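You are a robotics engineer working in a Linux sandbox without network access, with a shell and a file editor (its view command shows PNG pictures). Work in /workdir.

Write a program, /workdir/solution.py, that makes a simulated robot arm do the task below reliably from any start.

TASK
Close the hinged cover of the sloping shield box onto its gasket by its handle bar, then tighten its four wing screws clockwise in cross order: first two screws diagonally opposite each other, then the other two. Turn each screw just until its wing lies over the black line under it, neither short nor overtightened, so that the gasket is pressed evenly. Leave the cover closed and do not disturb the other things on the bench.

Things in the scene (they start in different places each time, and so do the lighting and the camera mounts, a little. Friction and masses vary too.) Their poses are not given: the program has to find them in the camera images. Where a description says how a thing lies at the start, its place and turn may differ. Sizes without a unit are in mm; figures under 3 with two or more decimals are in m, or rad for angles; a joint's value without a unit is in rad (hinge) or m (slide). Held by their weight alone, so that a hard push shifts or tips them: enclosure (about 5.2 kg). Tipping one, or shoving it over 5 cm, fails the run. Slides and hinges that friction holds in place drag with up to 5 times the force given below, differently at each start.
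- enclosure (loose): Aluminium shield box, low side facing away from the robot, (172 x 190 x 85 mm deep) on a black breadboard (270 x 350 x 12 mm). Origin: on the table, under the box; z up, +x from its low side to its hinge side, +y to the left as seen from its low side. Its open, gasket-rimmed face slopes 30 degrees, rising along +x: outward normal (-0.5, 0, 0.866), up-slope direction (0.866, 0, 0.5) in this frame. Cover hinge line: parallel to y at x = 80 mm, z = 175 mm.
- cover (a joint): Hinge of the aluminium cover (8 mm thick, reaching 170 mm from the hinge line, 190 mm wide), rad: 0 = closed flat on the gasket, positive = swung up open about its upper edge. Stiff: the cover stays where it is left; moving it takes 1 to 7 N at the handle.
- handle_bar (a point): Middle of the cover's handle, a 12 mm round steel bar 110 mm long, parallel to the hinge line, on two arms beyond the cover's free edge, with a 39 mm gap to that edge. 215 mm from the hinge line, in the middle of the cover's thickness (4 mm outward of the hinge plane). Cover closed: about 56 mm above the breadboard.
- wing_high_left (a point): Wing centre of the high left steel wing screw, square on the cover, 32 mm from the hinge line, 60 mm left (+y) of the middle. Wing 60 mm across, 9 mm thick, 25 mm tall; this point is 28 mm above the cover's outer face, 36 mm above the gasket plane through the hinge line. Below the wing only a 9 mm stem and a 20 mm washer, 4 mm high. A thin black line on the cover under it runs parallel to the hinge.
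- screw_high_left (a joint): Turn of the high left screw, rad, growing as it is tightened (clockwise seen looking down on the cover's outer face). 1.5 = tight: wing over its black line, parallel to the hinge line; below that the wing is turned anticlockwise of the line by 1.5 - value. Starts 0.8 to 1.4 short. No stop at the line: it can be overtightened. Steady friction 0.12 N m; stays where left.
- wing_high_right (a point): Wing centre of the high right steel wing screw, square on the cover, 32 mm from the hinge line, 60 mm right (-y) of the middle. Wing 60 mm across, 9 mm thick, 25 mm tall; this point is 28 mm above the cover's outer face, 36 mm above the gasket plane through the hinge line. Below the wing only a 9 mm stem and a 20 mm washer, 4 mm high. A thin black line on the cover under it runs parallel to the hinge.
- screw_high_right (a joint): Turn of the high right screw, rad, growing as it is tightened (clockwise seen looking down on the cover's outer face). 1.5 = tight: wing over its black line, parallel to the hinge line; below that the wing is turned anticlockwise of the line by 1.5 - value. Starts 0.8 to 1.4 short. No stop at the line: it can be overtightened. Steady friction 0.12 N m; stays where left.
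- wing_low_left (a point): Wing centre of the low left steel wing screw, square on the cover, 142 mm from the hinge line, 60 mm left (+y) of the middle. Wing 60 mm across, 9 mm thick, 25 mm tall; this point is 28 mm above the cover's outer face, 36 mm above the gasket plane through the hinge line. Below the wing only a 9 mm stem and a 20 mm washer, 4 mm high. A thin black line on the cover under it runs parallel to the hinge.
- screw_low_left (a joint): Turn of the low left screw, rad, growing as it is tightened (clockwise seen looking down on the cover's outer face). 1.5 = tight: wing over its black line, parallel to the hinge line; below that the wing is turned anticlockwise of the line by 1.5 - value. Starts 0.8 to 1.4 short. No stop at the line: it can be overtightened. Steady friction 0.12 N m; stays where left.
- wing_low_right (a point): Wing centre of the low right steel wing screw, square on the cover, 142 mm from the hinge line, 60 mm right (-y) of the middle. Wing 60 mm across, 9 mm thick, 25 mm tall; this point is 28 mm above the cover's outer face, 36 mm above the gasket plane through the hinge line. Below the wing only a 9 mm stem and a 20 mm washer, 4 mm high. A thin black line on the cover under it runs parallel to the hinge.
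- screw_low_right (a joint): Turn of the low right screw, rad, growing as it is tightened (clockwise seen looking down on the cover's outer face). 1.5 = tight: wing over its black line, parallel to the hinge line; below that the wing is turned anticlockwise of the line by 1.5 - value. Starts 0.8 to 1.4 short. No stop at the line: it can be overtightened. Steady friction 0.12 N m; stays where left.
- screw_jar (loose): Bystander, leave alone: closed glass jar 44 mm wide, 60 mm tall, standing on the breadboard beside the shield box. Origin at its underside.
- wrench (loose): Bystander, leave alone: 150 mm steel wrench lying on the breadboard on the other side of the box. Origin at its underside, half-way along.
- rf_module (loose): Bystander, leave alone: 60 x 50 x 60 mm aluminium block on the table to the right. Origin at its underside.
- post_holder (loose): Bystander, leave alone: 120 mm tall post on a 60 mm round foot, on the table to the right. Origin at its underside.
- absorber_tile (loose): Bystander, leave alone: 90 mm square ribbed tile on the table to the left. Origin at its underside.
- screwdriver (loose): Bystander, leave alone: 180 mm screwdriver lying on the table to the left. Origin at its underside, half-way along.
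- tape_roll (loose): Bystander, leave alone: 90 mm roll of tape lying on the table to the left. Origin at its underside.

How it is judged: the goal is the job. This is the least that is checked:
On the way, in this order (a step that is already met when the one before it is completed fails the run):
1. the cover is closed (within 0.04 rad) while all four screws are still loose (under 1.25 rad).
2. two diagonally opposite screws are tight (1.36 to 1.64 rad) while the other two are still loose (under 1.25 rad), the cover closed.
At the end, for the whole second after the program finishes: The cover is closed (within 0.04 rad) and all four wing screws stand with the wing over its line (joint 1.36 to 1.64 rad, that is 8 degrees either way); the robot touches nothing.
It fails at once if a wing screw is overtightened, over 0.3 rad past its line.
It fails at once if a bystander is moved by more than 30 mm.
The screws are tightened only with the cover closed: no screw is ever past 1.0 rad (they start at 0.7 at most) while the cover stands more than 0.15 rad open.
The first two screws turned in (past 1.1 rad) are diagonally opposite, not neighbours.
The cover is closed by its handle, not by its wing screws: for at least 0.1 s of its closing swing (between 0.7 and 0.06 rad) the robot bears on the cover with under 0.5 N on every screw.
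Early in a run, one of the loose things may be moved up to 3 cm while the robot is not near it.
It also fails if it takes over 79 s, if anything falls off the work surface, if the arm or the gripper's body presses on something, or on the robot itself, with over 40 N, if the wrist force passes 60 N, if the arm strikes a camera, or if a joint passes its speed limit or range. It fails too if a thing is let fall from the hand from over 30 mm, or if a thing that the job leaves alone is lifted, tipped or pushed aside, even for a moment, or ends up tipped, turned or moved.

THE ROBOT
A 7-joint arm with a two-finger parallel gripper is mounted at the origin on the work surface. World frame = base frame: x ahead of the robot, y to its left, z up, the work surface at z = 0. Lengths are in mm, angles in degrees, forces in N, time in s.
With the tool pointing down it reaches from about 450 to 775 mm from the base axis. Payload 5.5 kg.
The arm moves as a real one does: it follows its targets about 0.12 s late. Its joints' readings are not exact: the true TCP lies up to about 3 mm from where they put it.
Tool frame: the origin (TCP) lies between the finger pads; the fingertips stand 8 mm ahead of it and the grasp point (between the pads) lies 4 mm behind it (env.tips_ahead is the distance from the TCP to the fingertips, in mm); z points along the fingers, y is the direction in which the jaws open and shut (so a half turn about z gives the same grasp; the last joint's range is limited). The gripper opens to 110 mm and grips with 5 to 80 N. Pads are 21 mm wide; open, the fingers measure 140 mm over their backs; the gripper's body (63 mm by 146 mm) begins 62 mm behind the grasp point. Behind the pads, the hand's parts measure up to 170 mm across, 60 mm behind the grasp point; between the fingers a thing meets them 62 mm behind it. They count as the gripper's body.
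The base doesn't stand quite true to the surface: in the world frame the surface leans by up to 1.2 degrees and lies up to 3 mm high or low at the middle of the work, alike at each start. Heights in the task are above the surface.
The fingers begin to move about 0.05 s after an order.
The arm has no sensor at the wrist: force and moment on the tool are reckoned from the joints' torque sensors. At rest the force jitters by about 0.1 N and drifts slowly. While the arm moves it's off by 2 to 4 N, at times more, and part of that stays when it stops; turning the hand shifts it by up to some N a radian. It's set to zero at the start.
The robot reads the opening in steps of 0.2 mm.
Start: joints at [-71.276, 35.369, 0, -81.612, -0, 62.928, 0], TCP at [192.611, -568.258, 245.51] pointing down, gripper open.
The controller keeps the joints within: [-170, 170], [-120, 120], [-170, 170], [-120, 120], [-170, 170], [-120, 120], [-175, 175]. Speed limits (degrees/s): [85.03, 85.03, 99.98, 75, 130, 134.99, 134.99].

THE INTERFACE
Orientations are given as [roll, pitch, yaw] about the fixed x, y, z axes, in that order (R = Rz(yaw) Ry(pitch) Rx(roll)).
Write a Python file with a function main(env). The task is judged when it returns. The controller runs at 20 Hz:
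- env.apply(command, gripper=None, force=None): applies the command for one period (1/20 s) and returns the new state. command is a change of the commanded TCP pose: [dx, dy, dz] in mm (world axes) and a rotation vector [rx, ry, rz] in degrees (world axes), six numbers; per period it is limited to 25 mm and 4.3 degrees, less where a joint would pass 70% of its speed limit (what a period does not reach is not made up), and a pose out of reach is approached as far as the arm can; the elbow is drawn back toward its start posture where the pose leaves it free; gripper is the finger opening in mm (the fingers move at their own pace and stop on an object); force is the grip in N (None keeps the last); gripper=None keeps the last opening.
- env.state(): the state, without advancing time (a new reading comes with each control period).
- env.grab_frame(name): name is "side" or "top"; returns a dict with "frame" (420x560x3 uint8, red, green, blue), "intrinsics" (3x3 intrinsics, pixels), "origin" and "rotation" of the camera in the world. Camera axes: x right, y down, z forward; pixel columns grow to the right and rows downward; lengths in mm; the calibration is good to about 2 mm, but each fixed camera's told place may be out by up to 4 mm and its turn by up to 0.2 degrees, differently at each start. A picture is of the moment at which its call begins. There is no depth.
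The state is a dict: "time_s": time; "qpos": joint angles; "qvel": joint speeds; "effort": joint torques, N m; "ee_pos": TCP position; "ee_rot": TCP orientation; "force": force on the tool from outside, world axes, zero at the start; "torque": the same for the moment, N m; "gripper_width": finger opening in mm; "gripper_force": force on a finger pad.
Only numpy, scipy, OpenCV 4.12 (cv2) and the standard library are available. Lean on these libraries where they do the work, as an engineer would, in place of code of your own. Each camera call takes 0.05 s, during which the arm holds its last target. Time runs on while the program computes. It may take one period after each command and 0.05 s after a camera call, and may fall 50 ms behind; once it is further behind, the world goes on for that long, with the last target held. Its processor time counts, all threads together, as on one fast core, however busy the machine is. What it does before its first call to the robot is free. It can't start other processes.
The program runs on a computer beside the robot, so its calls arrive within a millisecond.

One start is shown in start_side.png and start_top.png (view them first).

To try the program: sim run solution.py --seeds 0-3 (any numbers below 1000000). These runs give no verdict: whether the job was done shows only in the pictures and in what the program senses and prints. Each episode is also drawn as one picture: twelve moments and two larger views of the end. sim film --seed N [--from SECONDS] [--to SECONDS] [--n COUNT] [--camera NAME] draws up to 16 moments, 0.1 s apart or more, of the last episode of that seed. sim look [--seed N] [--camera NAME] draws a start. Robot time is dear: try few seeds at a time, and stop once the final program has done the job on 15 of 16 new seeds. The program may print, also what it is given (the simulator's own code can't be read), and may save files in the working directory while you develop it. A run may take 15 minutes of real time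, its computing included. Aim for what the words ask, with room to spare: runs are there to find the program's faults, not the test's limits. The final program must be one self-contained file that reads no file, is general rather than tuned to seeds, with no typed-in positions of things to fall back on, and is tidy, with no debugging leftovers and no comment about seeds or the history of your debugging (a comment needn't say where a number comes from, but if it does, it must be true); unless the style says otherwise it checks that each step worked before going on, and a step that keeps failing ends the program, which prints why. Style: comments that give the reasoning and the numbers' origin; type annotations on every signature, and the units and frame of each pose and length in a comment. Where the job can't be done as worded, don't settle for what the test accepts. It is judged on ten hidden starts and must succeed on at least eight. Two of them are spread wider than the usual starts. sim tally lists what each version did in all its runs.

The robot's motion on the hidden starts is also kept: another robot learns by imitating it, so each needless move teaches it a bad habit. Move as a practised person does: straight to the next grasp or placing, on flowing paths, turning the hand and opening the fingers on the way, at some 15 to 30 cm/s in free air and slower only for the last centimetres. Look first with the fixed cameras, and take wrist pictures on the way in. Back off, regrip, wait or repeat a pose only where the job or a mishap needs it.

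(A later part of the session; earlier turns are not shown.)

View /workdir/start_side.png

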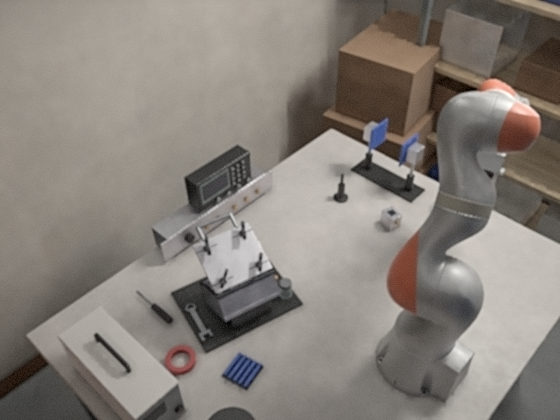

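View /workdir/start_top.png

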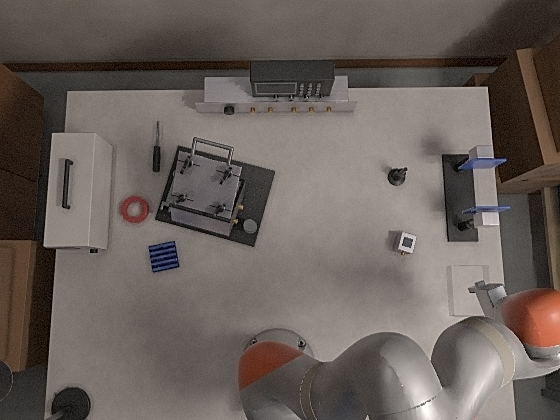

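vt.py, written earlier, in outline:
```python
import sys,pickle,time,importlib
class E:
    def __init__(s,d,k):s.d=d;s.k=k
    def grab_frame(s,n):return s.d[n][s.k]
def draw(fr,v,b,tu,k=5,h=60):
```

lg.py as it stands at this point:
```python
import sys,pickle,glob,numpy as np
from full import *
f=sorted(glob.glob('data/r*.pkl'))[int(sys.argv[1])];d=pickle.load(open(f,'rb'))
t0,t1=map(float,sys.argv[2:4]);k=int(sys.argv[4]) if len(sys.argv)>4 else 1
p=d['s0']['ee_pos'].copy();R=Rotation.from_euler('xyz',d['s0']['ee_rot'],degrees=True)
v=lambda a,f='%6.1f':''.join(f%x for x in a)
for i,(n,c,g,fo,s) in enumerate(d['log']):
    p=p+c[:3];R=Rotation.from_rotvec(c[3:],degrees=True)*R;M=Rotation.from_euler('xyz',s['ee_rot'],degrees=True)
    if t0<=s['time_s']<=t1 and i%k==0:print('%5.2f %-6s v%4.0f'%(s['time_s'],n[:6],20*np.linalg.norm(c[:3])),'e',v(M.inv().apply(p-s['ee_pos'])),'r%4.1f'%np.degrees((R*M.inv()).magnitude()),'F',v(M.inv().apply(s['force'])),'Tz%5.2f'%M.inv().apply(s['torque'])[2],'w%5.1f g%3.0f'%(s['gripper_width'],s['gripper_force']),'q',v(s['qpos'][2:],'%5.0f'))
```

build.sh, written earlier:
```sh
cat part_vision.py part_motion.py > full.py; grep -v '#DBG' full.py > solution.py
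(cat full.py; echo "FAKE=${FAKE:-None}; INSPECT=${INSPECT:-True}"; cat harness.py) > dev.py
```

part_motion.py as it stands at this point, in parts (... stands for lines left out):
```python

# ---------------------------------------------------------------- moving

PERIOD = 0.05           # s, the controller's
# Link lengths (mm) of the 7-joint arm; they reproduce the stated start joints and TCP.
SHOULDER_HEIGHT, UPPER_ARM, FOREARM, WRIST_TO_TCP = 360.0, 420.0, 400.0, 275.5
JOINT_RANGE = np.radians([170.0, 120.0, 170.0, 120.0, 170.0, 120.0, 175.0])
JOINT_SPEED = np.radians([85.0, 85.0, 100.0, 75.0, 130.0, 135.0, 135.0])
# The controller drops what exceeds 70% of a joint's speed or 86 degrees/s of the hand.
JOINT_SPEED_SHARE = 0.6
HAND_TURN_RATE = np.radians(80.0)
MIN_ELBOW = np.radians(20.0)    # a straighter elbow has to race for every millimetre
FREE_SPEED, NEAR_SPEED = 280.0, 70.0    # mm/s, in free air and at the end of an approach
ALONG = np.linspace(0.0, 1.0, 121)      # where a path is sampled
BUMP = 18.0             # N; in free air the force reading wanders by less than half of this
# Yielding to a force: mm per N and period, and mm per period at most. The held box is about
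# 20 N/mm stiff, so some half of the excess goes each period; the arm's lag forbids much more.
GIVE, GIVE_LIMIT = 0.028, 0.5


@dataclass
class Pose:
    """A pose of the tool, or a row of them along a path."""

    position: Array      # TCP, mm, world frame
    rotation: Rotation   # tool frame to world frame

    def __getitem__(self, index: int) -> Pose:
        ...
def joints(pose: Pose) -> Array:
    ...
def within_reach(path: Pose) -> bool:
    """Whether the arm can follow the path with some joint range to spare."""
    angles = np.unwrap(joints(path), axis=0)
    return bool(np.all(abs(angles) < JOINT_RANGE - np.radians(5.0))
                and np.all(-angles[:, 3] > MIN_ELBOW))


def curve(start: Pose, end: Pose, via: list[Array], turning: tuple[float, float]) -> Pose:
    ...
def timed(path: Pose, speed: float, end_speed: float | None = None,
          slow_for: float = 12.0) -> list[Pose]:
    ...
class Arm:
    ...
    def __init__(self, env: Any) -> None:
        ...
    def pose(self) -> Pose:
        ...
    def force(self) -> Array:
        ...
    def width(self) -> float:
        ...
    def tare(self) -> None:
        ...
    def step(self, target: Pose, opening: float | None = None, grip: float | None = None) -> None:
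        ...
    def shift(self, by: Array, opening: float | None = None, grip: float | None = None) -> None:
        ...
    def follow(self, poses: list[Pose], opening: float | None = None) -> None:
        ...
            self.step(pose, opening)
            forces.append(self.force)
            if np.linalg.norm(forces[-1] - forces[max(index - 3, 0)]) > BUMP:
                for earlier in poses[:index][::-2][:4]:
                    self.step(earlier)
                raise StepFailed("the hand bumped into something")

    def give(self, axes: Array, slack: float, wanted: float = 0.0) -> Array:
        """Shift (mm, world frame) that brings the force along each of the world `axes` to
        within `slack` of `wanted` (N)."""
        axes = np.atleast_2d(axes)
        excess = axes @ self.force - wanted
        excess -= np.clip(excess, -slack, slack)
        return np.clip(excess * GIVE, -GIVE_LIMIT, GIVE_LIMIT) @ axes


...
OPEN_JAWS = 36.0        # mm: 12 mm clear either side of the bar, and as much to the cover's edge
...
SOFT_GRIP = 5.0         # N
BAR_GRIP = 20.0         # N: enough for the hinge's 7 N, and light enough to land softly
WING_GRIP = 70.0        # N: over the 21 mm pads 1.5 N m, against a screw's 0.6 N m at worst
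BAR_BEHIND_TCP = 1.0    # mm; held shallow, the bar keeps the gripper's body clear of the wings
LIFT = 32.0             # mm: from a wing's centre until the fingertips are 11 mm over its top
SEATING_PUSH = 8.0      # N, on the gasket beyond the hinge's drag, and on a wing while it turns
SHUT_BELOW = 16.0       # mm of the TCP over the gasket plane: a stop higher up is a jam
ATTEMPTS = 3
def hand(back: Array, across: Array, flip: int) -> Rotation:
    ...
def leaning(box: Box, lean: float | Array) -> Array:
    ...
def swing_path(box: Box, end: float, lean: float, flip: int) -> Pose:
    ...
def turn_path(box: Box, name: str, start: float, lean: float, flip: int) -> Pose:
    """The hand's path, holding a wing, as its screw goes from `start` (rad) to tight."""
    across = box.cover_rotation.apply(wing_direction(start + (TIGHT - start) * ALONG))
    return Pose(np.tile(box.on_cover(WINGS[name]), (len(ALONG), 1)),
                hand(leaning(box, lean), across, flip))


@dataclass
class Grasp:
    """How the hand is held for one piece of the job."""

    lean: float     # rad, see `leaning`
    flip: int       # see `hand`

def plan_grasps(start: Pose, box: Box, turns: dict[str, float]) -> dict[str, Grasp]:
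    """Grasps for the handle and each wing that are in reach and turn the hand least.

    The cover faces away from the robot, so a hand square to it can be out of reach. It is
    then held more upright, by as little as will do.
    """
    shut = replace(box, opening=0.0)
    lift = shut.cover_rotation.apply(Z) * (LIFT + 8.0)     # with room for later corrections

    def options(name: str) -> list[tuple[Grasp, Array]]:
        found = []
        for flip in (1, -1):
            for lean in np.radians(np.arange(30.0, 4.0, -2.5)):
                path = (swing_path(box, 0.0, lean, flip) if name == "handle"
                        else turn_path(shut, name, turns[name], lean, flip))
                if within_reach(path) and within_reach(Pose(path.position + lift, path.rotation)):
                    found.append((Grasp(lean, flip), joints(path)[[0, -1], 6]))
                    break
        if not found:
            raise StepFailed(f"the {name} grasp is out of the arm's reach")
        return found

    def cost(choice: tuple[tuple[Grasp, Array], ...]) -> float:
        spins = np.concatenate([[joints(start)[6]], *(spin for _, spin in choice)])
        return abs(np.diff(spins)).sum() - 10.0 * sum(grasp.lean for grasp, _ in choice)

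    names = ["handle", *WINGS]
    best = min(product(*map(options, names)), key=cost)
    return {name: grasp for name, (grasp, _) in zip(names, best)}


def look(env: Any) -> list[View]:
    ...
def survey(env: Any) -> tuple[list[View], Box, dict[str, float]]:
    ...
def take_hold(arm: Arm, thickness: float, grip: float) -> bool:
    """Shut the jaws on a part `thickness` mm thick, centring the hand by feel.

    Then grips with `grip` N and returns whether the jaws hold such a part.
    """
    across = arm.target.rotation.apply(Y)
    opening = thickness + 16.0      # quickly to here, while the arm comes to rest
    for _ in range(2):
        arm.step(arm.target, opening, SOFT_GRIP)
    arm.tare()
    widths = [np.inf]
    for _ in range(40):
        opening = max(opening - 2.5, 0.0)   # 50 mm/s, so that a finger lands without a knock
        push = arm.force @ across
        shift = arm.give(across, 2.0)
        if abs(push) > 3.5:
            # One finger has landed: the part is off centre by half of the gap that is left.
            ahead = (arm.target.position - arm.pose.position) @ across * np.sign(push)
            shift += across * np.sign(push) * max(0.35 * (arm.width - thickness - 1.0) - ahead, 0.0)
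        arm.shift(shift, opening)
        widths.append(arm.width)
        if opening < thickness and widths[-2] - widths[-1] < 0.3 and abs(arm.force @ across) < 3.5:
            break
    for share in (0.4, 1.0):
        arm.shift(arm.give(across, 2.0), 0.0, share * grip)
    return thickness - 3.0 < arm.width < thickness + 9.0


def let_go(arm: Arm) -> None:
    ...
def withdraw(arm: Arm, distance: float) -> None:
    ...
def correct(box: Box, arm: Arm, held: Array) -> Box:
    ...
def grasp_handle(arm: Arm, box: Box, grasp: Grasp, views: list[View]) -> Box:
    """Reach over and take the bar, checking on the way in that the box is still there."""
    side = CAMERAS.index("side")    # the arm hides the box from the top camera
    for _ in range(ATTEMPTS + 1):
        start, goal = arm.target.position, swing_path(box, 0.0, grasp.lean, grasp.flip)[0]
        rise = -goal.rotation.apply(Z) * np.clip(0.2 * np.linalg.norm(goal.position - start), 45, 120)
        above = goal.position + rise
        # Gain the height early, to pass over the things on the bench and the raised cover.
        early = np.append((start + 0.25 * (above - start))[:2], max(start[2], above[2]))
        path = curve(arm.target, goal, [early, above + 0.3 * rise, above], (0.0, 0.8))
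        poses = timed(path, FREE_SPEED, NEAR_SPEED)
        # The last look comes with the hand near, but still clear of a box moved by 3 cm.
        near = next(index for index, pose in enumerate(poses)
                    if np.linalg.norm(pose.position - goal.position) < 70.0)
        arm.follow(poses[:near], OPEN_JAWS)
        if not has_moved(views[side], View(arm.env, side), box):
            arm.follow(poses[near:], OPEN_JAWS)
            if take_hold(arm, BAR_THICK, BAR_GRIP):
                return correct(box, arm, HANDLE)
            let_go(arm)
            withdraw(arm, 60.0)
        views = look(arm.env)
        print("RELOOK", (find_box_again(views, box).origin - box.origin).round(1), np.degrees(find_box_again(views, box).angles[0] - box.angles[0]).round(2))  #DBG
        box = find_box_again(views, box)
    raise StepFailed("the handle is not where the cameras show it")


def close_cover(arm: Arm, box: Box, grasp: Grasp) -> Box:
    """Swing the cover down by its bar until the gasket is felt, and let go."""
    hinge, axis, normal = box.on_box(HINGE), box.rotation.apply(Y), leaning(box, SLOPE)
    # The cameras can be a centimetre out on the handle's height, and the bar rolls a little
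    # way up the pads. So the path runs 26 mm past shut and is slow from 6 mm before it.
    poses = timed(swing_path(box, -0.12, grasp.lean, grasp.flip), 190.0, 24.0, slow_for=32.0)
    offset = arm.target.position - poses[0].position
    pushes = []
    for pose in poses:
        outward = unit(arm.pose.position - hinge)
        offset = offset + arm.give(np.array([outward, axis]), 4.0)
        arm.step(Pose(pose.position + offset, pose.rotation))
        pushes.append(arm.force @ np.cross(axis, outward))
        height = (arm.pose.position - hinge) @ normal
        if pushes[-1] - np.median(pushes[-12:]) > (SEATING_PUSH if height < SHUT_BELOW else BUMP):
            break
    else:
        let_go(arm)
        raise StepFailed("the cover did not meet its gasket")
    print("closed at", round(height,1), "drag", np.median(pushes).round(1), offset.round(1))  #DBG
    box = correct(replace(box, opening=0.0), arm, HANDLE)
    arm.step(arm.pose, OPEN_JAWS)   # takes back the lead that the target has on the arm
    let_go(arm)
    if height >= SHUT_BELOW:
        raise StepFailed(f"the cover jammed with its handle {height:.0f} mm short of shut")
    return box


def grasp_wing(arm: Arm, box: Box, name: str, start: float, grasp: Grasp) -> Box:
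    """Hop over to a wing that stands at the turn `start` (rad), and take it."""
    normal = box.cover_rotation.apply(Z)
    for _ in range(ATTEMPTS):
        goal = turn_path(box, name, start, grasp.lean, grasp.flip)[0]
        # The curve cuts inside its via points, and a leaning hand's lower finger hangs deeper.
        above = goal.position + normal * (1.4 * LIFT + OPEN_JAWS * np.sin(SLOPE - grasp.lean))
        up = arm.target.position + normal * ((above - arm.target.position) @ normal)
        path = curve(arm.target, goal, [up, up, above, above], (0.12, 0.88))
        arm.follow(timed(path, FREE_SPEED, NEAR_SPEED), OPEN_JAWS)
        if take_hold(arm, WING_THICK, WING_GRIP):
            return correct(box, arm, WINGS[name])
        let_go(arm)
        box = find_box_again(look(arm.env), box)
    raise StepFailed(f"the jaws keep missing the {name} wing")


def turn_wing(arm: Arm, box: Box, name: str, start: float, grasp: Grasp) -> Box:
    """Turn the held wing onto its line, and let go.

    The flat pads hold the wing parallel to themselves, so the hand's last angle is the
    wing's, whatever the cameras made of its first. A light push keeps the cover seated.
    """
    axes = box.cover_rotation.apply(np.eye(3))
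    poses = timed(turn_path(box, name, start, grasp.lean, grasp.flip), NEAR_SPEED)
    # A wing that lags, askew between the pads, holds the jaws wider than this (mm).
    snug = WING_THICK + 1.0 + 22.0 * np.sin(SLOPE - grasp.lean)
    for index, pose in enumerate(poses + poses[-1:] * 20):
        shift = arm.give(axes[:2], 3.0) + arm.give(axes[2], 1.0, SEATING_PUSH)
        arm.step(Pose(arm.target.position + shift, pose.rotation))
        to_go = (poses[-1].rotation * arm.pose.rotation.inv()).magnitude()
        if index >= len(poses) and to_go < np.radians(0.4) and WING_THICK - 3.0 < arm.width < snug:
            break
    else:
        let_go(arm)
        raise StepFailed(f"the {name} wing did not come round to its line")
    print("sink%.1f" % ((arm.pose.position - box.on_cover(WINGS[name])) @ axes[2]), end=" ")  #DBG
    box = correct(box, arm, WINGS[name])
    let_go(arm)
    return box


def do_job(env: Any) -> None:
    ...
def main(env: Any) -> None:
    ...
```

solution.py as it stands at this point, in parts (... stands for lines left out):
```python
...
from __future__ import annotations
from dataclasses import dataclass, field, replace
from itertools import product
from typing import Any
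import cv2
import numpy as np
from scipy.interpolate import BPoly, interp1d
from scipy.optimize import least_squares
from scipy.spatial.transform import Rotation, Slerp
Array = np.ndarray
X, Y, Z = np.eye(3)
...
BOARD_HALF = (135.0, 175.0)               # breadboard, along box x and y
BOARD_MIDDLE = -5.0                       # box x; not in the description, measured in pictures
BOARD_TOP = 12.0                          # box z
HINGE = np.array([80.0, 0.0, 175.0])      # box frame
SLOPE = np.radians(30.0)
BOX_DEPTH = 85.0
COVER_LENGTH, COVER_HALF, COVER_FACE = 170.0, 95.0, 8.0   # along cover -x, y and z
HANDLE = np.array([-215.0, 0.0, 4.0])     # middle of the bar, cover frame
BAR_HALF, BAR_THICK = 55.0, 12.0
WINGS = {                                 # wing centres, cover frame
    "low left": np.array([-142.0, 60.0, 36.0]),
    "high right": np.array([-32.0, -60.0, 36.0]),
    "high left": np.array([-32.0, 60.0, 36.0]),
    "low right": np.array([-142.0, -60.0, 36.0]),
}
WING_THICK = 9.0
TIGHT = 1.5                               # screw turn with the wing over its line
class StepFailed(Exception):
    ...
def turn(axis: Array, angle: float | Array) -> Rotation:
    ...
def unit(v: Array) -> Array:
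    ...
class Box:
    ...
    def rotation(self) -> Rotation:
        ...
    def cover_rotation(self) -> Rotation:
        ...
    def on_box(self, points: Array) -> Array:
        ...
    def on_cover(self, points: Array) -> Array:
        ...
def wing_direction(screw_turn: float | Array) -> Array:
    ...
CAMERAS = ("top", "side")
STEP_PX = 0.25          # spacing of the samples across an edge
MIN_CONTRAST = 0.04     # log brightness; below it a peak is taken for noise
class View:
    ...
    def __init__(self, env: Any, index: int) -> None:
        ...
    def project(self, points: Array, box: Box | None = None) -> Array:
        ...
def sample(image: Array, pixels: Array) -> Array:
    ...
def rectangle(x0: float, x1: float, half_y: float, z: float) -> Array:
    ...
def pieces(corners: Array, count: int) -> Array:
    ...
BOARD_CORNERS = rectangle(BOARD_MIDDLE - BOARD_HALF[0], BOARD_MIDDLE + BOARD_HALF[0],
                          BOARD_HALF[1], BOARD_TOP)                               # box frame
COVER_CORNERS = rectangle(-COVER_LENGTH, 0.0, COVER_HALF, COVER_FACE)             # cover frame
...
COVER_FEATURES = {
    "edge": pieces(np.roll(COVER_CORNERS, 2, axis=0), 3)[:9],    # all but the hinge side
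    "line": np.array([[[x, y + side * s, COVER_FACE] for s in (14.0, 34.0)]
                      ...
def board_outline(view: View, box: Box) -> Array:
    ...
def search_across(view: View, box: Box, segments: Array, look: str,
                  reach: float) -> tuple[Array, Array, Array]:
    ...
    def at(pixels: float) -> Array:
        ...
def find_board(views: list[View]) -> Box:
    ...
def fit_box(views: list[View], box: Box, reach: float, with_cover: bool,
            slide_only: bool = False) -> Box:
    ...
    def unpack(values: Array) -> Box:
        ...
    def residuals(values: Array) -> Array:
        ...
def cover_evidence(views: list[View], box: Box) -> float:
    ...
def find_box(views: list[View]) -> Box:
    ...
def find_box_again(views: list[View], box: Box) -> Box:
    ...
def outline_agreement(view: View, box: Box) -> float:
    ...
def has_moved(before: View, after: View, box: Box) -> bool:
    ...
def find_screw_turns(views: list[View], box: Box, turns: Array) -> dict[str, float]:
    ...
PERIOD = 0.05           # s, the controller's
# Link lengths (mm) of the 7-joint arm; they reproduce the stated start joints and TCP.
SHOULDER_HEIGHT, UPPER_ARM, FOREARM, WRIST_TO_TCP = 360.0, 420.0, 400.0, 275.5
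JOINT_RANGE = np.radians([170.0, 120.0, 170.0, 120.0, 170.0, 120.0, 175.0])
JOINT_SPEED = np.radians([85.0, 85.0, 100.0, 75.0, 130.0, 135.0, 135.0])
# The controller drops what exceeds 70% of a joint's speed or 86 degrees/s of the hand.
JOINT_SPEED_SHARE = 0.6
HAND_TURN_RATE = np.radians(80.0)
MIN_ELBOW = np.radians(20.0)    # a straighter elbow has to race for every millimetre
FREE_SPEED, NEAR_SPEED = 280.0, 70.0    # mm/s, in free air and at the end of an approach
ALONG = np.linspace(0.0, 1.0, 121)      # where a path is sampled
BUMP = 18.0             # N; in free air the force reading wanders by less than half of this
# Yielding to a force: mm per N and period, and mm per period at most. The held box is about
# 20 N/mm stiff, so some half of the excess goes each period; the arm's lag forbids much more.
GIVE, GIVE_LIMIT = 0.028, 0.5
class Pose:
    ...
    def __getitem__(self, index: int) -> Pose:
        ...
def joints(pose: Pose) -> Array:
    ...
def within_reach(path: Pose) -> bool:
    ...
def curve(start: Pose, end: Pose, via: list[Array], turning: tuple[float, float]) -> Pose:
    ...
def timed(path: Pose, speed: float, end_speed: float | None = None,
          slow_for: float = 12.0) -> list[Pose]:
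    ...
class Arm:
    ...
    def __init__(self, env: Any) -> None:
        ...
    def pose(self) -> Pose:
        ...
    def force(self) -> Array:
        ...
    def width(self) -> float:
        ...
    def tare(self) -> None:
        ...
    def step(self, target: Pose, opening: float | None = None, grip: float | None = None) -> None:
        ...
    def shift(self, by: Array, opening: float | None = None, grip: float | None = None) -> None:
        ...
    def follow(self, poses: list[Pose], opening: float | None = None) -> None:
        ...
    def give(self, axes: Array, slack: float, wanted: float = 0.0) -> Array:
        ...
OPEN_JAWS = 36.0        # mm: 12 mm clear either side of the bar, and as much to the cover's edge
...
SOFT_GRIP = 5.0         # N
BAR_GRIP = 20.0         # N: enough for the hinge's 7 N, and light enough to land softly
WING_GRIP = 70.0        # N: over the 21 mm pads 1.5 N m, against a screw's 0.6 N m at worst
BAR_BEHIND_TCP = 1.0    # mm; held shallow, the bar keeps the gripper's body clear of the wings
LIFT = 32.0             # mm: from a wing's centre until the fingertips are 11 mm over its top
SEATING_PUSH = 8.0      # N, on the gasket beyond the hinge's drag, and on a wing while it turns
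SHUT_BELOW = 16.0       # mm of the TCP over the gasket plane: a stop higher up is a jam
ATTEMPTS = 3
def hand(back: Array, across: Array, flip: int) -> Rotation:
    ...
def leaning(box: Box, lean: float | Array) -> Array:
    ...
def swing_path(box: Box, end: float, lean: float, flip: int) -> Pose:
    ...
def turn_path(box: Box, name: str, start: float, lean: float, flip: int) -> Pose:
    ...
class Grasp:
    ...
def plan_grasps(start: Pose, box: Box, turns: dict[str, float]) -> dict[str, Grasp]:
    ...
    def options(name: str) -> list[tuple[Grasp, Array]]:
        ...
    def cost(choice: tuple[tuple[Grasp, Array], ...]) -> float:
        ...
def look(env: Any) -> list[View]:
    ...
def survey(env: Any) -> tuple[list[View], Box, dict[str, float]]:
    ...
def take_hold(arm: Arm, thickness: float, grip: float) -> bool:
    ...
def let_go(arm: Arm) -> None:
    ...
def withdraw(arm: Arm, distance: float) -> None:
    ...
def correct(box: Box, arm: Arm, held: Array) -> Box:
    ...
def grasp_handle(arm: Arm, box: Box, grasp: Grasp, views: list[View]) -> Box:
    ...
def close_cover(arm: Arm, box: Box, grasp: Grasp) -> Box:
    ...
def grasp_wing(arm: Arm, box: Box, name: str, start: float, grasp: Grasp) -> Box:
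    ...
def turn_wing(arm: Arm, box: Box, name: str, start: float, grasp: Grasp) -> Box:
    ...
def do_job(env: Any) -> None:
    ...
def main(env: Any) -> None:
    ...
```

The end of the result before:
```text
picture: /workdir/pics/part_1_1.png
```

```bash
cd /workdir; python3 - <<'E'
s=open('part_motion.py').read()
def rep(a,b):
    global s
    assert a in s,a
    s=s.replace(a,b)
rep('''    def give(self''','''    def settle(self, opening: float, grip: float) -> None:
        """Come to rest on the target while setting the jaws (mm, N)."""
        goal = self.target
        for _ in range(2):
            self.step(goal, opening, grip)
        if np.linalg.norm(goal.position - self.pose.position) > 1.5:
            # The controller has dropped part of a move: make it up from where the arm is.
            print("RESYNC")  #DBG
            self.target = self.pose
            self.follow(timed(curve(self.target, goal, [], (0.0, 1.0)), NEAR_SPEED) + [goal] * 2)

    def give(self''')
rep('''    for _ in range(2):
        arm.step(arm.target, opening, SOFT_GRIP)
''','''    arm.settle(opening, SOFT_GRIP)
''')
rep('''@dataclass
class Grasp:''','''def reach_path(start: Pose, goal: Pose) -> Pose:
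    """The hand's path across the bench to the handle, ending along its fingers."""
    distance = np.linalg.norm(goal.position - start.position)
    rise = -goal.rotation.apply(Z) * np.clip(0.2 * distance, 45.0, 120.0)
    above = goal.position + rise
    # Gain the height early, to pass over the things on the bench and the raised cover.
    early = start.position + 0.25 * (above - start.position)
    early[2] = max(start.position[2], above[2])
    return curve(start, goal, [early, above + 0.3 * rise, above], (0.0, 0.8))


def hop_path(start: Pose, goal: Pose, normal: Array) -> Pose:
    """The hand's path off one part and onto a wing; `normal` is the cover's, in the world."""
    def clear_of(pose: Pose) -> Array:
        # The curve cuts inside its via points, and a leaning hand's lower finger hangs deeper.
        back = -pose.rotation.apply(Z)
        return pose.position + back * (1.4 * LIFT + OPEN_JAWS * np.linalg.norm(back - normal))

    out, above = clear_of(start), clear_of(goal)
    # Height still lacking is gained straight up, which does not stretch the arm.
    up = out + Z * max((above - out) @ normal, 0.0) / normal[2]
    return curve(start, goal, [out, up, above, above], (0.12, 0.88))


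@dataclass
class Grasp:''')
a=s.index("        start, goal = arm.target.position, swing_path");b=s.index("        # The last look comes")
s=s[:a]+'''        goal = swing_path(box, 0.0, grasp.lean, grasp.flip)[0]
        poses = timed(reach_path(arm.target, goal), FREE_SPEED, NEAR_SPEED)
'''+s[b:]
a=s.index("        # The curve cuts inside its via points, and a leaning hand's lower finger hangs deeper.\n        above");b=s.index("        if take_hold(arm, WING")
s=s[:a]+'''        arm.follow(timed(hop_path(arm.target, goal, normal), FREE_SPEED, NEAR_SPEED), OPEN_JAWS)
'''+s[b:]
rep("190.0, 24.0, slow_for","190.0, 17.0, slow_for")
rep("    arm.step(arm.pose, OPEN_JAWS)   # takes back the lead that the target has on the arm\n","    # Take back the lead that the target has on the arm, and the strain in the arm.\n    arm.step(Pose(arm.pose.position + normal * 0.7, arm.pose.rotation), OPEN_JAWS)\n")
rep("np.radians(0.4)","np.radians(0.8)")
open('part_motion.py','w').write(s)
E
sh build.sh; cat > sweep.py <<'E'
from full import *
import pickle,warnings
d=pickle.load(open('data/s0.pkl','rb'));s=d['state'];S0=Pose(s['ee_pos'],Rotation.from_euler('xyz',s['ee_rot'],degrees=True))
def grid(x,y,z,n=(4,4,6)):return np.stack(np.meshgrid(*[np.linspace(*a,k) for a,k in zip((x,y,z),n)]),-1).reshape(-1,3)
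def fingers(w):return np.vstack([grid((-10.5,10.5),(s*w/2,s*(w/2+15)),(8,-60),(3,2,12)) for s in(-1,1)])
body=grid((-31.5,31.5),(-85,85),(-64,-64),(5,18,1))
def clear(path,box,turns,pts,skip=None):
    P=path.position[:,None]+np.einsum('nij,kj->nki',path.rotation.as_matrix(),pts);C=(P-box.on_box(HINGE))@box.cover_rotation.as_matrix()
    D=lambda q,h:np.linalg.norm(np.maximum(abs(q)-h,0),axis=-1).min()
    o=[D(C-[-85,0,4],[85,95,4]),D(C-HANDLE,[6,60,6]) if skip!='bar' else 99]
    for n,c in WINGS.items():
        if n==skip:continue
        u=wing_direction(turns[n]);o.append(D((C-c)@np.array([u,np.cross(Z,u),Z]).T,[30,4.5,12.5]))
    return min(o)
rng=np.random.default_rng(0);R=[];fail=[]
for i in range(400):
    r=rng.uniform(460,680);az=np.radians(rng.uniform(-22,28));rel=np.radians(rng.uniform(-95,25))
    b=Box(np.array([r*np.cos(az),r*np.sin(az),0]),np.array([np.pi+az+rel,0,0]),rng.uniform(.7,1.5));tu={n:rng.uniform(.1,.7) for n in WINGS}
    try:g=plan_grasps(S0,b,tu)
    except StepFailed as e:fail.append((round(r),round(np.degrees(rel)),str(e)[4:14]));continue
    sh=replace(b,opening=0.);n=sh.cover_rotation.apply(Z);sw=swing_path(b,-.03,g['handle'].lean,g['handle'].flip);paths=[reach_path(S0,sw[0]),sw]
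    c0=clear(paths[0],b,tu,np.vstack([fingers(36),body]),'bar');e=Pose(sw.position[-1:],sw.rotation[-1:]);c1=clear(e,sh,tu,body);cur=sw[-1];c2=[]
    for nm in WINGS:
        t=turn_path(sh,nm,tu[nm],g[nm].lean,g[nm].flip);h=hop_path(cur,t[0],n);c2.append(clear(h,sh,tu,np.vstack([fingers(36),body])));tu[nm]=1.5;cur=t[-1];paths+=[h,t]
    J=[np.degrees(np.unwrap(joints(p),axis=0)) for p in paths];A=np.vstack(J)
    R.append([r,np.degrees(rel),(-A[:,3]).min(),np.argmin([(-j[:,3]).min() for j in J]),(-A[:,3]).max(),A[:,5].min(),A[:,5].max(),abs(A[:,6]).max(),c0,c1,c2[0],min(c2[1:]),min(np.degrees(x.lean) for x in g.values()),sum(len(timed(p,280)) for p in paths)*.05])
R=np.array(R);np.set_printoptions(precision=1,suppress=True,linewidth=200);print('r rel elbowmin seg elbowmax q6min q6max q7 creach cbody chop1 chops lean T');print(len(R));print(np.percentile(R,[0,2,10,50,90,100],axis=0));print(R[np.argsort(R[:,2])[:6]]);print(R[np.argsort(R[:,10:12].min(1))[:6]]);print(sorted(fail))
E
python3 sweep.py
```

View /workdir/pics/part_1_1.png

```text
r rel elbowmin seg elbowmax q6min q6max q7 creach cbody chop1 chops lean T
378
[[460.9 -94.5  22.2   0.   81.6  21.6  69.5  75.   10.8   4.8   2.4   9.2   5.   12.2]
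 [463.  -91.1  22.9   2.   83.   29.6  73.3  78.5  10.8   5.7   2.6   9.6   5.   13. ]
 [483.9 -80.8  25.1   2.   86.7  42.5  77.9  85.3  10.8   7.7   4.9   9.9  10.   13.5]
 [575.4 -40.   40.5   2.   96.7  59.1  95.5 127.3  11.3  15.7   9.7  10.1  30.   14.5]
 [649.3  12.   70.    8.  107.5  62.9 106.9 152.5  13.5  20.    9.7  10.5  30.   15.2]
 [677.3  24.9  81.6   8.  112.9  62.9 111.3 169.2  14.6  22.5   9.7  11.2  30.   16.5]]
[[581.3   2.3  22.2   2.   99.9  46.5 110.1  92.7  10.8   9.4   7.8   9.9  20.   15. ]
 [611.9 -15.9  22.2   2.  108.   53.3 107.8 149.1  11.5   8.7   6.2  10.4  15.   15.2]
 [674.6 -40.7  22.3   2.   84.3  50.4 106.9 134.1  12.    9.    3.6   9.6   7.5  13.9]
 [575.2  22.8  22.5   2.   85.5  55.1 108.2  78.4  11.   13.    9.1   9.9  25.   14.1]
 [586.1   7.3  22.7   2.  105.7  37.9 107.5  88.9  11.    7.3   7.3   9.9  20.   15.1]
 [660.  -43.5  22.7   2.   88.9  52.4 106.4 128.7  11.   13.1   5.5  11.   10.   15. ]]
[[658.1  24.2  24.6   8.   90.   49.6 110.4  75.   10.8   6.6   2.4   9.2   5.   14.2]
 [659.4  15.9  25.8   8.   97.3  28.6 111.3  81.4  11.8   9.7   2.4   9.2   5.   15.3]
 [646.4  11.8  29.3   8.   85.7  37.3 108.5  84.9  11.7   9.5   2.5   9.6   5.   14. ]
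 [649.9  12.4  27.6   8.   94.6  38.5 109.3  84.3  11.6   8.7   2.5   9.6   5.   14.8]
 [649.7  11.1  27.    8.  102.8  21.6 109.3  85.4  11.3   7.2   2.5   9.6   5.   14.7]
 [652.2  14.5  26.8   2.  101.2  25.1 109.6  82.7  11.5   5.5   2.5   9.6   5.   15.8]]
[(469, -84, 'high left '), (470, -87, 'high left '), (471, -87, 'high left '), (471, -85, 'high left '), (474, -93, 'high left '), (657, -4, 'handle gra'), (659, -10, 'handle gra'), (659, -3, 'handle gra'), (659, -2, 'handle gra'), (665, 1, 'handle gra'), (665, 6, 'handle gra'), (665, 12, 'handle gra'), (667, 6, 'handle gra'), (667, 10, 'handle gra'), (668, -26, 'handle gra'), (669, -11, 'handle gra'), (669, 17, 'handle gra'), (670, -6, 'handle gra'), (670, 0, 'handle gra'), (675, 15, 'handle gra'), (676, -24, 'handle gra'), (680, 0, 'handle gra')]
```

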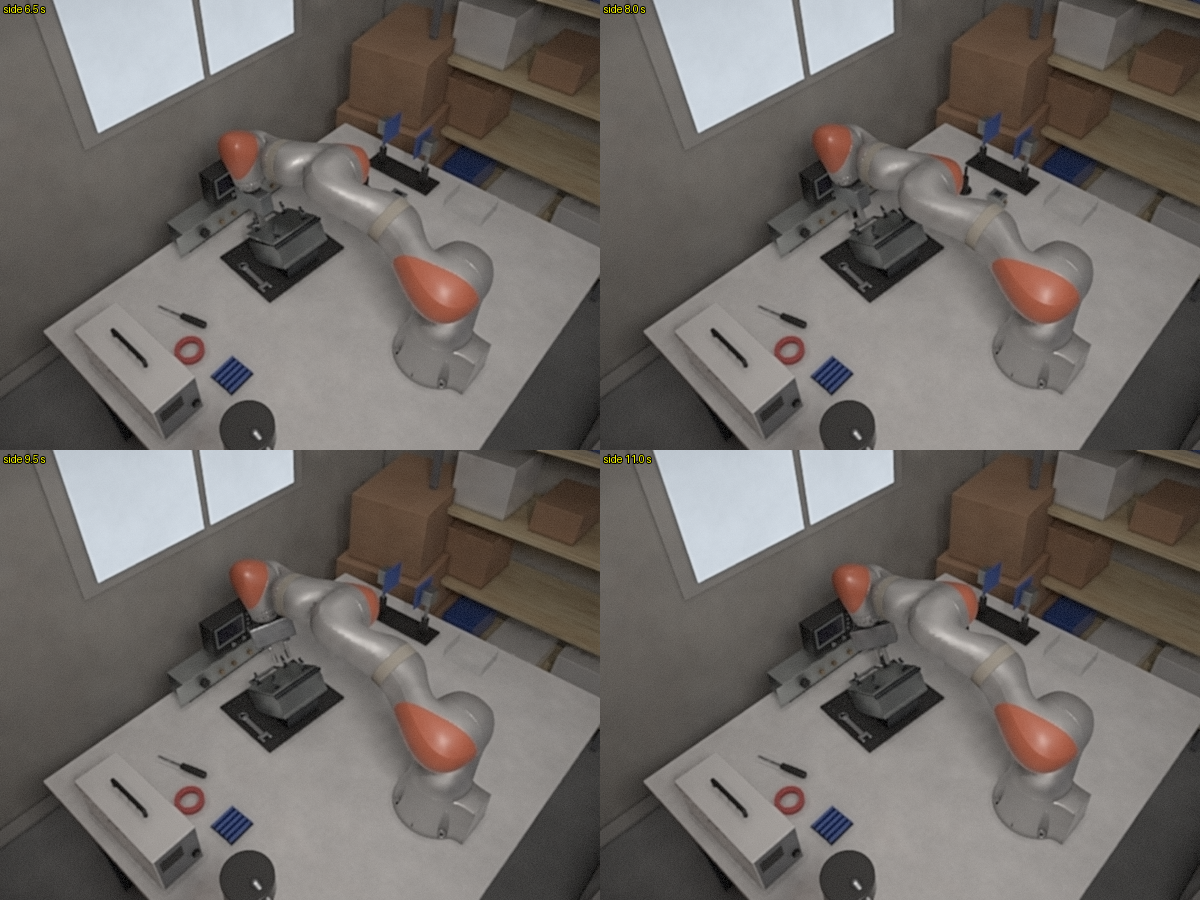

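```bash
cd /workdir; python3 - <<'E'
s=open('part_motion.py').read()
def rep(a,b):
    global s
    assert a in s,a
    s=s.replace(a,b)
rep("JOINT_RANGE - np.radians(5.0))","JOINT_RANGE - JOINT_SPARE)")
rep("JOINT_SPEED = np","JOINT_SPARE = np.radians([5.0, 2.0, 5.0, 1.5, 5.0, 4.0, 6.0])   # the wrist varies with the elbow\nJOINT_SPEED = np")
rep('''    lift = shut.cover_rotation.apply(Z) * (LIFT + 8.0)     # with room for later corrections
''','')
rep('''                if within_reach(path) and within_reach(Pose(path.position + lift, path.rotation)):
''','''                lifted = Pose(path.position - path.rotation.apply(Z) * 1.5 * LIFT, path.rotation)
                if within_reach(path) and within_reach(lifted):
''')
rep("np.arange(30.0, 4.0, -2.5)","np.arange(30.0, 2.0, -2.5)")
open('part_motion.py','w').write(s)
E
sh build.sh; python3 sweep.py; python3 - <<'E'
import sys; sys.argv=['','full']
from vt import *
d=pickle.load(open('data/s2.pkl','rb'))
cv2.imwrite('z.png',np.hstack([cv2.resize(d['top'][0]['frame'][50:150,180:380,::-1],None,fx=5,fy=5,interpolation=2),cv2.resize(d['side'][0]['frame'][140:265,130:290,::-1],None,fx=4,fy=4,interpolation=2)]))
v=View(E(d,0),0)
for x in(800,850,900,950):print(x,[((v.project(np.array([x,0,z]))[1]-50)*5).round() for z in(0,60,200)])
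E
```

View /workdir/z.png

```text
r rel elbowmin seg elbowmax q6min q6max q7 creach cbody chop1 chops lean T
400
[[460.9 -94.5  18.8   0.   81.6  12.7  66.3  75.   10.8   4.8   1.6   8.    2.5  12.2]
 [463.1 -91.6  20.8   0.   82.9  27.   72.7  78.6  10.8   5.5   2.5   9.5   5.   12.9]
 [481.7 -82.9  22.8   2.   86.7  40.6  77.8  85.2  10.8   7.5   4.9   9.9  12.3  13.5]
 [578.6 -37.   39.2   2.   96.7  58.8  96.1 126.5  11.3  15.4   9.7  10.1  30.   14.5]
 [655.   11.9  70.3   8.  107.6  62.9 107.3 152.7  13.4  20.    9.7  10.5  30.   15.3]
 [679.8  24.9  81.6   8.  117.4  62.9 113.5 168.7  14.6  22.8   9.7  11.2  30.   16.6]]
[[657.   -4.4  18.8   2.   96.7  36.2 111.3 152.4  11.8   8.3   3.5   9.9   7.5  15.1]
 [659.4  15.9  19.    2.   95.7  32.1 111.6  81.4  11.3  10.1   3.4   9.6   7.5  15.4]
 [674.6 -40.7  19.1   2.   83.5  53.  104.1 134.1  11.8   8.1   4.5   9.6   7.5  13.9]
 [670.5  -5.8  19.4   2.  105.8  40.4 112.6 159.6  11.6  12.6   2.5   9.6   5.   16.4]
 [653.1 -10.   20.1   2.   96.4  26.  110.2 149.3  11.1   6.9   3.5  10.3   7.5  14.7]
 [639.5 -25.6  20.6   2.  106.4  35.1 106.5 141.6  10.8  11.2   5.4  10.3  12.5  15.7]]
[[675.   15.1  26.6   2.   85.5  38.6 110.4  81.7  11.3   8.1   1.6   8.    2.5  14.4]
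 [679.8  -0.3  21.    2.   91.4  33.5 112.9  94.8  11.6   7.8   1.7   9.2   2.5  15.5]
 [666.9   9.7  22.8   2.  109.1  27.  111.   86.3  11.8  12.6   2.4   9.2   5.   16.4]
 [666.8   5.7  22.7   2.   97.6  21.9 111.7  89.6  11.4  12.2   2.4   9.2   5.   15.1]
 [669.7   0.5  20.6   2.   88.6  34.8 110.   94.   11.9  12.6   2.4   9.2   5.   15.2]
 [664.9   6.1  24.    2.  105.3  15.6 111.1  89.2  11.    7.7   2.4   9.2   5.   15.1]]
[]
800 [np.float64(393.0), np.float64(365.0), np.float64(291.0)]
850 [np.float64(324.0), np.float64(294.0), np.float64(213.0)]
900 [np.float64(256.0), np.float64(223.0), np.float64(136.0)]
950 [np.float64(189.0), np.float64(153.0), np.float64(60.0)]
```

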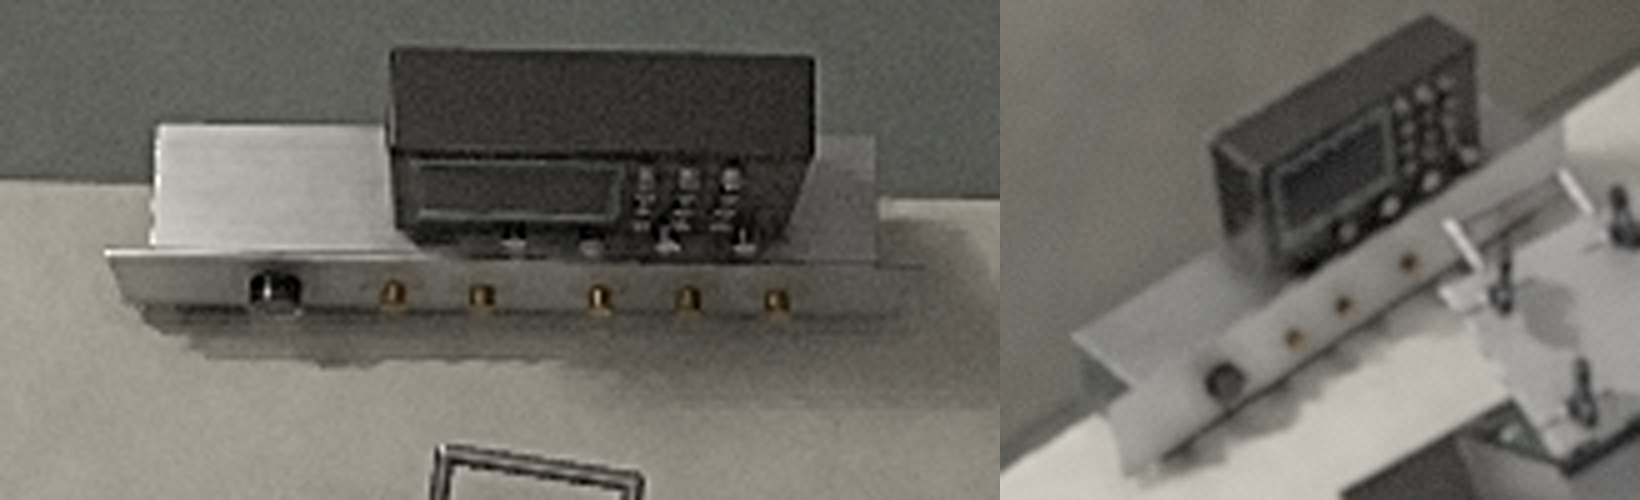

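```bash
cd /workdir; INSPECT=2 sh build.sh; sim run dev.py --seeds 1; sed -i 's/^MIN_ELBOW = np.radians(20.0)/MIN_ELBOW = np.radians(44.0)/' dev.py; sim run dev.py --seeds 1; python3 chk.py 2; python3 lg.py -1 9.2 12.5 2
```

View /workdir/z.png

```text
seed 1: ran (32.76 s, 0.41 s of it while the program computed)
  peaks (forces smoothed over 0.04 s; joint_speed as a share of its limit): {'wrist_N': 20.49, 'joint_speed': 0.61}
  printed:
    [607.  16.  -1.] 175.0 1.0 [0.36 0.6  0.38 0.44] [(15, 1), (25, 1), (30, 1), (30, 1), (22, 1)]
    c-3.3/11.4 closed at -8.2 drag 6.3 [ 0.4 -0.   0.1]
    c2.2/11.4 c1.5/8.7 sink-0.2 c-0.3/9.4 c-0.0/8.7 sink-0.2 c-0.1/8.7 c0.2/8.7 sink-0.2 c-0.2/8.7 c0.2/9.2 sink-0.2 c0.1/10.2 Done: cover closed and four wings turned onto their lines.
    time 22.2583
    touch hinge/edge/pressed 4.9 3.9 3.6
seed 1 drawn, picture: /workdir/pics/film_33_1.png
1 run
seed 1: ran (32.31 s, 0.36 s of it while the program computed)
  peaks (forces smoothed over 0.04 s; joint_speed as a share of its limit): {'wrist_N': 20.83, 'joint_speed': 0.6}
  printed:
    [607.  16.  -1.] 175.0 1.0 [0.36 0.6  0.38 0.44] [(7, 1), (15, 1), (30, 1), (30, 1), (12, 1)]
    c-4.6/11.4 closed at -8.6 drag 6.3 [ 1.3 -0.1 -0.2]
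    c2.8/11.4 c1.4/9.7 sink-0.1 c-0.5/12.6 c0.0/8.7 sink-0.2 c-0.0/8.7 c0.2/8.7 sink-0.2 c-0.1/8.7 c-0.2/10.4 sink-0.1 c-0.0/13.3 Done: cover closed and four wings turned onto their lines.
    time 22.1083
    touch hinge/edge/pressed 6.1 5.1 4.7
seed 1 drawn, picture: /workdir/pics/film_34_1.png
1 run
[607.  16.] yaw 175 q0 1.00 moved [-0.6 -0.2] -0.05deg q 0.010 0.003 [1.68 1.52 1.47 1.53] Fmax 27 close_cover 7.7s
[607.  16.] yaw 175 q0 1.00 moved [-0.4 -0.2] -0.20deg q 0.010 0.020 [1.78 1.51 1.47 1.54] Fmax 27 close_cover 7.7s
 9.26 follow v  42 e   -0.0   0.1   5.7 r 0.0 F   -8.9  -2.2   0.7 Tz 0.04 w 36.1 g  0 q    11  -51   -9   83 -150
 9.36 follow v  11 e    0.0   0.0   2.6 r 0.0 F   -8.6  -1.8   0.6 Tz 0.05 w 36.1 g  0 q    11  -52   -8   82 -150
 9.46 settle v   0 e    0.0  -0.0   0.6 r 0.0 F   -7.7  -1.6   0.9 Tz 0.06 w 36.1 g  0 q    10  -52   -8   82 -151
 9.56 shift  v   0 e    0.0  -0.0   0.1 r 0.0 F   -7.7  -1.7  -0.1 Tz 0.06 w 26.6 g  0 q    10  -52   -8   82 -151
 9.66 shift  v   0 e    0.0  -0.0   0.0 r 0.0 F   -8.1  -1.5  -0.3 Tz 0.06 w 21.3 g  0 q     9  -52   -7   82 -151
 9.76 shift  v   0 e   -0.0  -0.0  -0.0 r 0.0 F   -8.1  -1.7  -0.2 Tz 0.05 w 16.5 g  0 q     9  -52   -7   82 -151
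 9.86 shift  v   0 e    0.0  -0.4  -0.0 r 0.0 F   -8.1   8.9  -0.2 Tz-0.01 w 11.6 g  5 q     9  -52   -7   82 -151
 9.96 shift  v   3 e   -0.0   0.4  -0.0 r 0.1 F   -8.4   1.8   0.4 Tz 0.01 w 11.1 g  5 q     8  -52   -6   82 -151
10.06 shift  v   0 e   -0.0  -0.0  -0.0 r 0.0 F   -7.6  -1.7   0.4 Tz-0.25 w  9.7 g 69 q     8  -52   -6   82 -152
10.16 turn_w v   4 e   -0.1  -0.0   0.3 r 0.7 F   -6.7  -1.8  -1.8 Tz-0.28 w  9.7 g 69 q     8  -52   -6   82 -152
10.26 turn_w v   2 e   -0.2  -0.0   0.5 r 3.4 F   -5.7  -1.4  -5.1 Tz-0.71 w  9.9 g 70 q     7  -52   -5   82 -151
10.36 turn_w v   0 e   -0.2   0.0   0.4 r 6.5 F   -5.8  -2.3  -7.3 Tz-0.83 w 10.2 g 71 q     6  -52   -4   81 -147
10.46 turn_w v   0 e   -0.2   0.1   0.4 r 7.8 F   -5.8  -4.0  -7.7 Tz-0.95 w 10.4 g 72 q     5  -52   -3   81 -142
10.56 turn_w v   0 e   -0.3   0.1   0.4 r 8.1 F   -5.5  -3.7  -5.6 Tz-0.92 w 10.9 g 74 q     3  -52   -2   81 -135
10.66 turn_w v   2 e   -0.2   0.1   0.4 r 8.1 F   -4.8  -2.5  -7.6 Tz-0.90 w 11.1 g 74 q     1  -52   -1   81 -128
10.76 turn_w v   1 e   -0.2   0.1   0.4 r 8.1 F   -6.4  -2.4  -7.1 Tz-0.82 w 11.6 g 74 q    -0  -52    1   81 -121
10.86 turn_w v   1 e   -0.2   0.1   0.4 r 8.1 F  -10.2  -4.4  -7.7 Tz-0.77 w 11.9 g 73 q    -2  -52    2   81 -114
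10.96 turn_w v   1 e   -0.1   0.1   0.4 r 8.0 F   -8.3  -3.8  -7.4 Tz-0.60 w 12.3 g 72 q    -3  -52    3   81 -107
11.06 turn_w v   3 e   -0.0   0.1   0.4 r 6.3 F  -10.2  -3.6  -7.6 Tz-0.53 w 12.3 g 72 q    -4  -52    4   81 -100
11.16 turn_w v   2 e   -0.1   0.0   0.5 r 3.1 F   -8.9  -2.0  -8.5 Tz-0.43 w 12.6 g 71 q    -5  -52    5   81  -95
11.26 turn_w v   1 e   -0.1  -0.0   0.4 r 0.8 F   -7.7  -0.0  -8.7 Tz-0.39 w 12.6 g 71 q    -5  -52    5   82  -93
11.36 let_go v   0 e    0.1   0.1   0.2 r 0.2 F   -8.3   2.3   0.7 Tz 0.41 w 21.8 g  0 q    -5  -52    5   82  -92
11.46 follow v  45 e    0.0  -0.0  -2.5 r 0.0 F   -8.3   2.9   0.8 Tz 0.42 w 34.4 g  0 q    -5  -52    5   82  -92
11.56 follow v 174 e   -0.3   0.2 -12.7 r 0.0 F   -9.1   3.1   3.7 Tz 0.48 w 35.8 g  0 q    -5  -52    5   82  -92
11.66 follow v 265 e   -7.0   5.5 -21.7 r 2.1 F   -6.0   2.2   3.1 Tz 0.47 w 36.1 g  0 q    -4  -50    4   84  -92
11.76 follow v 227 e  -16.2  11.7 -14.0 r 7.0 F   -7.4   1.9  -0.3 Tz 0.42 w 36.1 g  0 q    -4  -49    4   87  -94
11.86 follow v 219 e  -19.3  11.2  -6.8 r 8.2 F   -7.8   1.4  -0.1 Tz 0.29 w 36.1 g  0 q    -2  -48    3   90  -99
11.96 follow v 218 e  -21.1   9.0  -3.3 r 8.4 F   -9.0   1.0  -0.8 Tz 0.29 w 36.1 g  0 q    -0  -48    2   92 -104
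12.06 follow v 217 e  -22.3   6.2  -0.9 r 8.5 F   -8.7   1.1  -0.5 Tz 0.30 w 36.1 g  0 q     2  -48    1   95 -110
12.16 follow v 216 e  -22.7   3.2   1.4 r 8.5 F   -7.5  -1.1   0.7 Tz 0.09 w 36.1 g  0 q     3  -48    1   97 -116
12.26 follow v 199 e  -21.5   0.2   4.9 r 8.0 F   -7.8   0.0  -0.0 Tz 0.19 w 36.1 g  0 q     5  -49    0   99 -121
12.36 follow v 149 e  -14.6  -1.5   9.6 r 5.0 F   -9.0  -1.3  -0.1 Tz 0.12 w 36.1 g  0 q     7  -50   -0  100 -126
12.46 follow v 100 e   -5.7  -0.8  10.9 r 1.3 F   -9.8  -2.2  -0.6 Tz 0.07 w 36.1 g  0 q     8  -52   -0   99 -129
```

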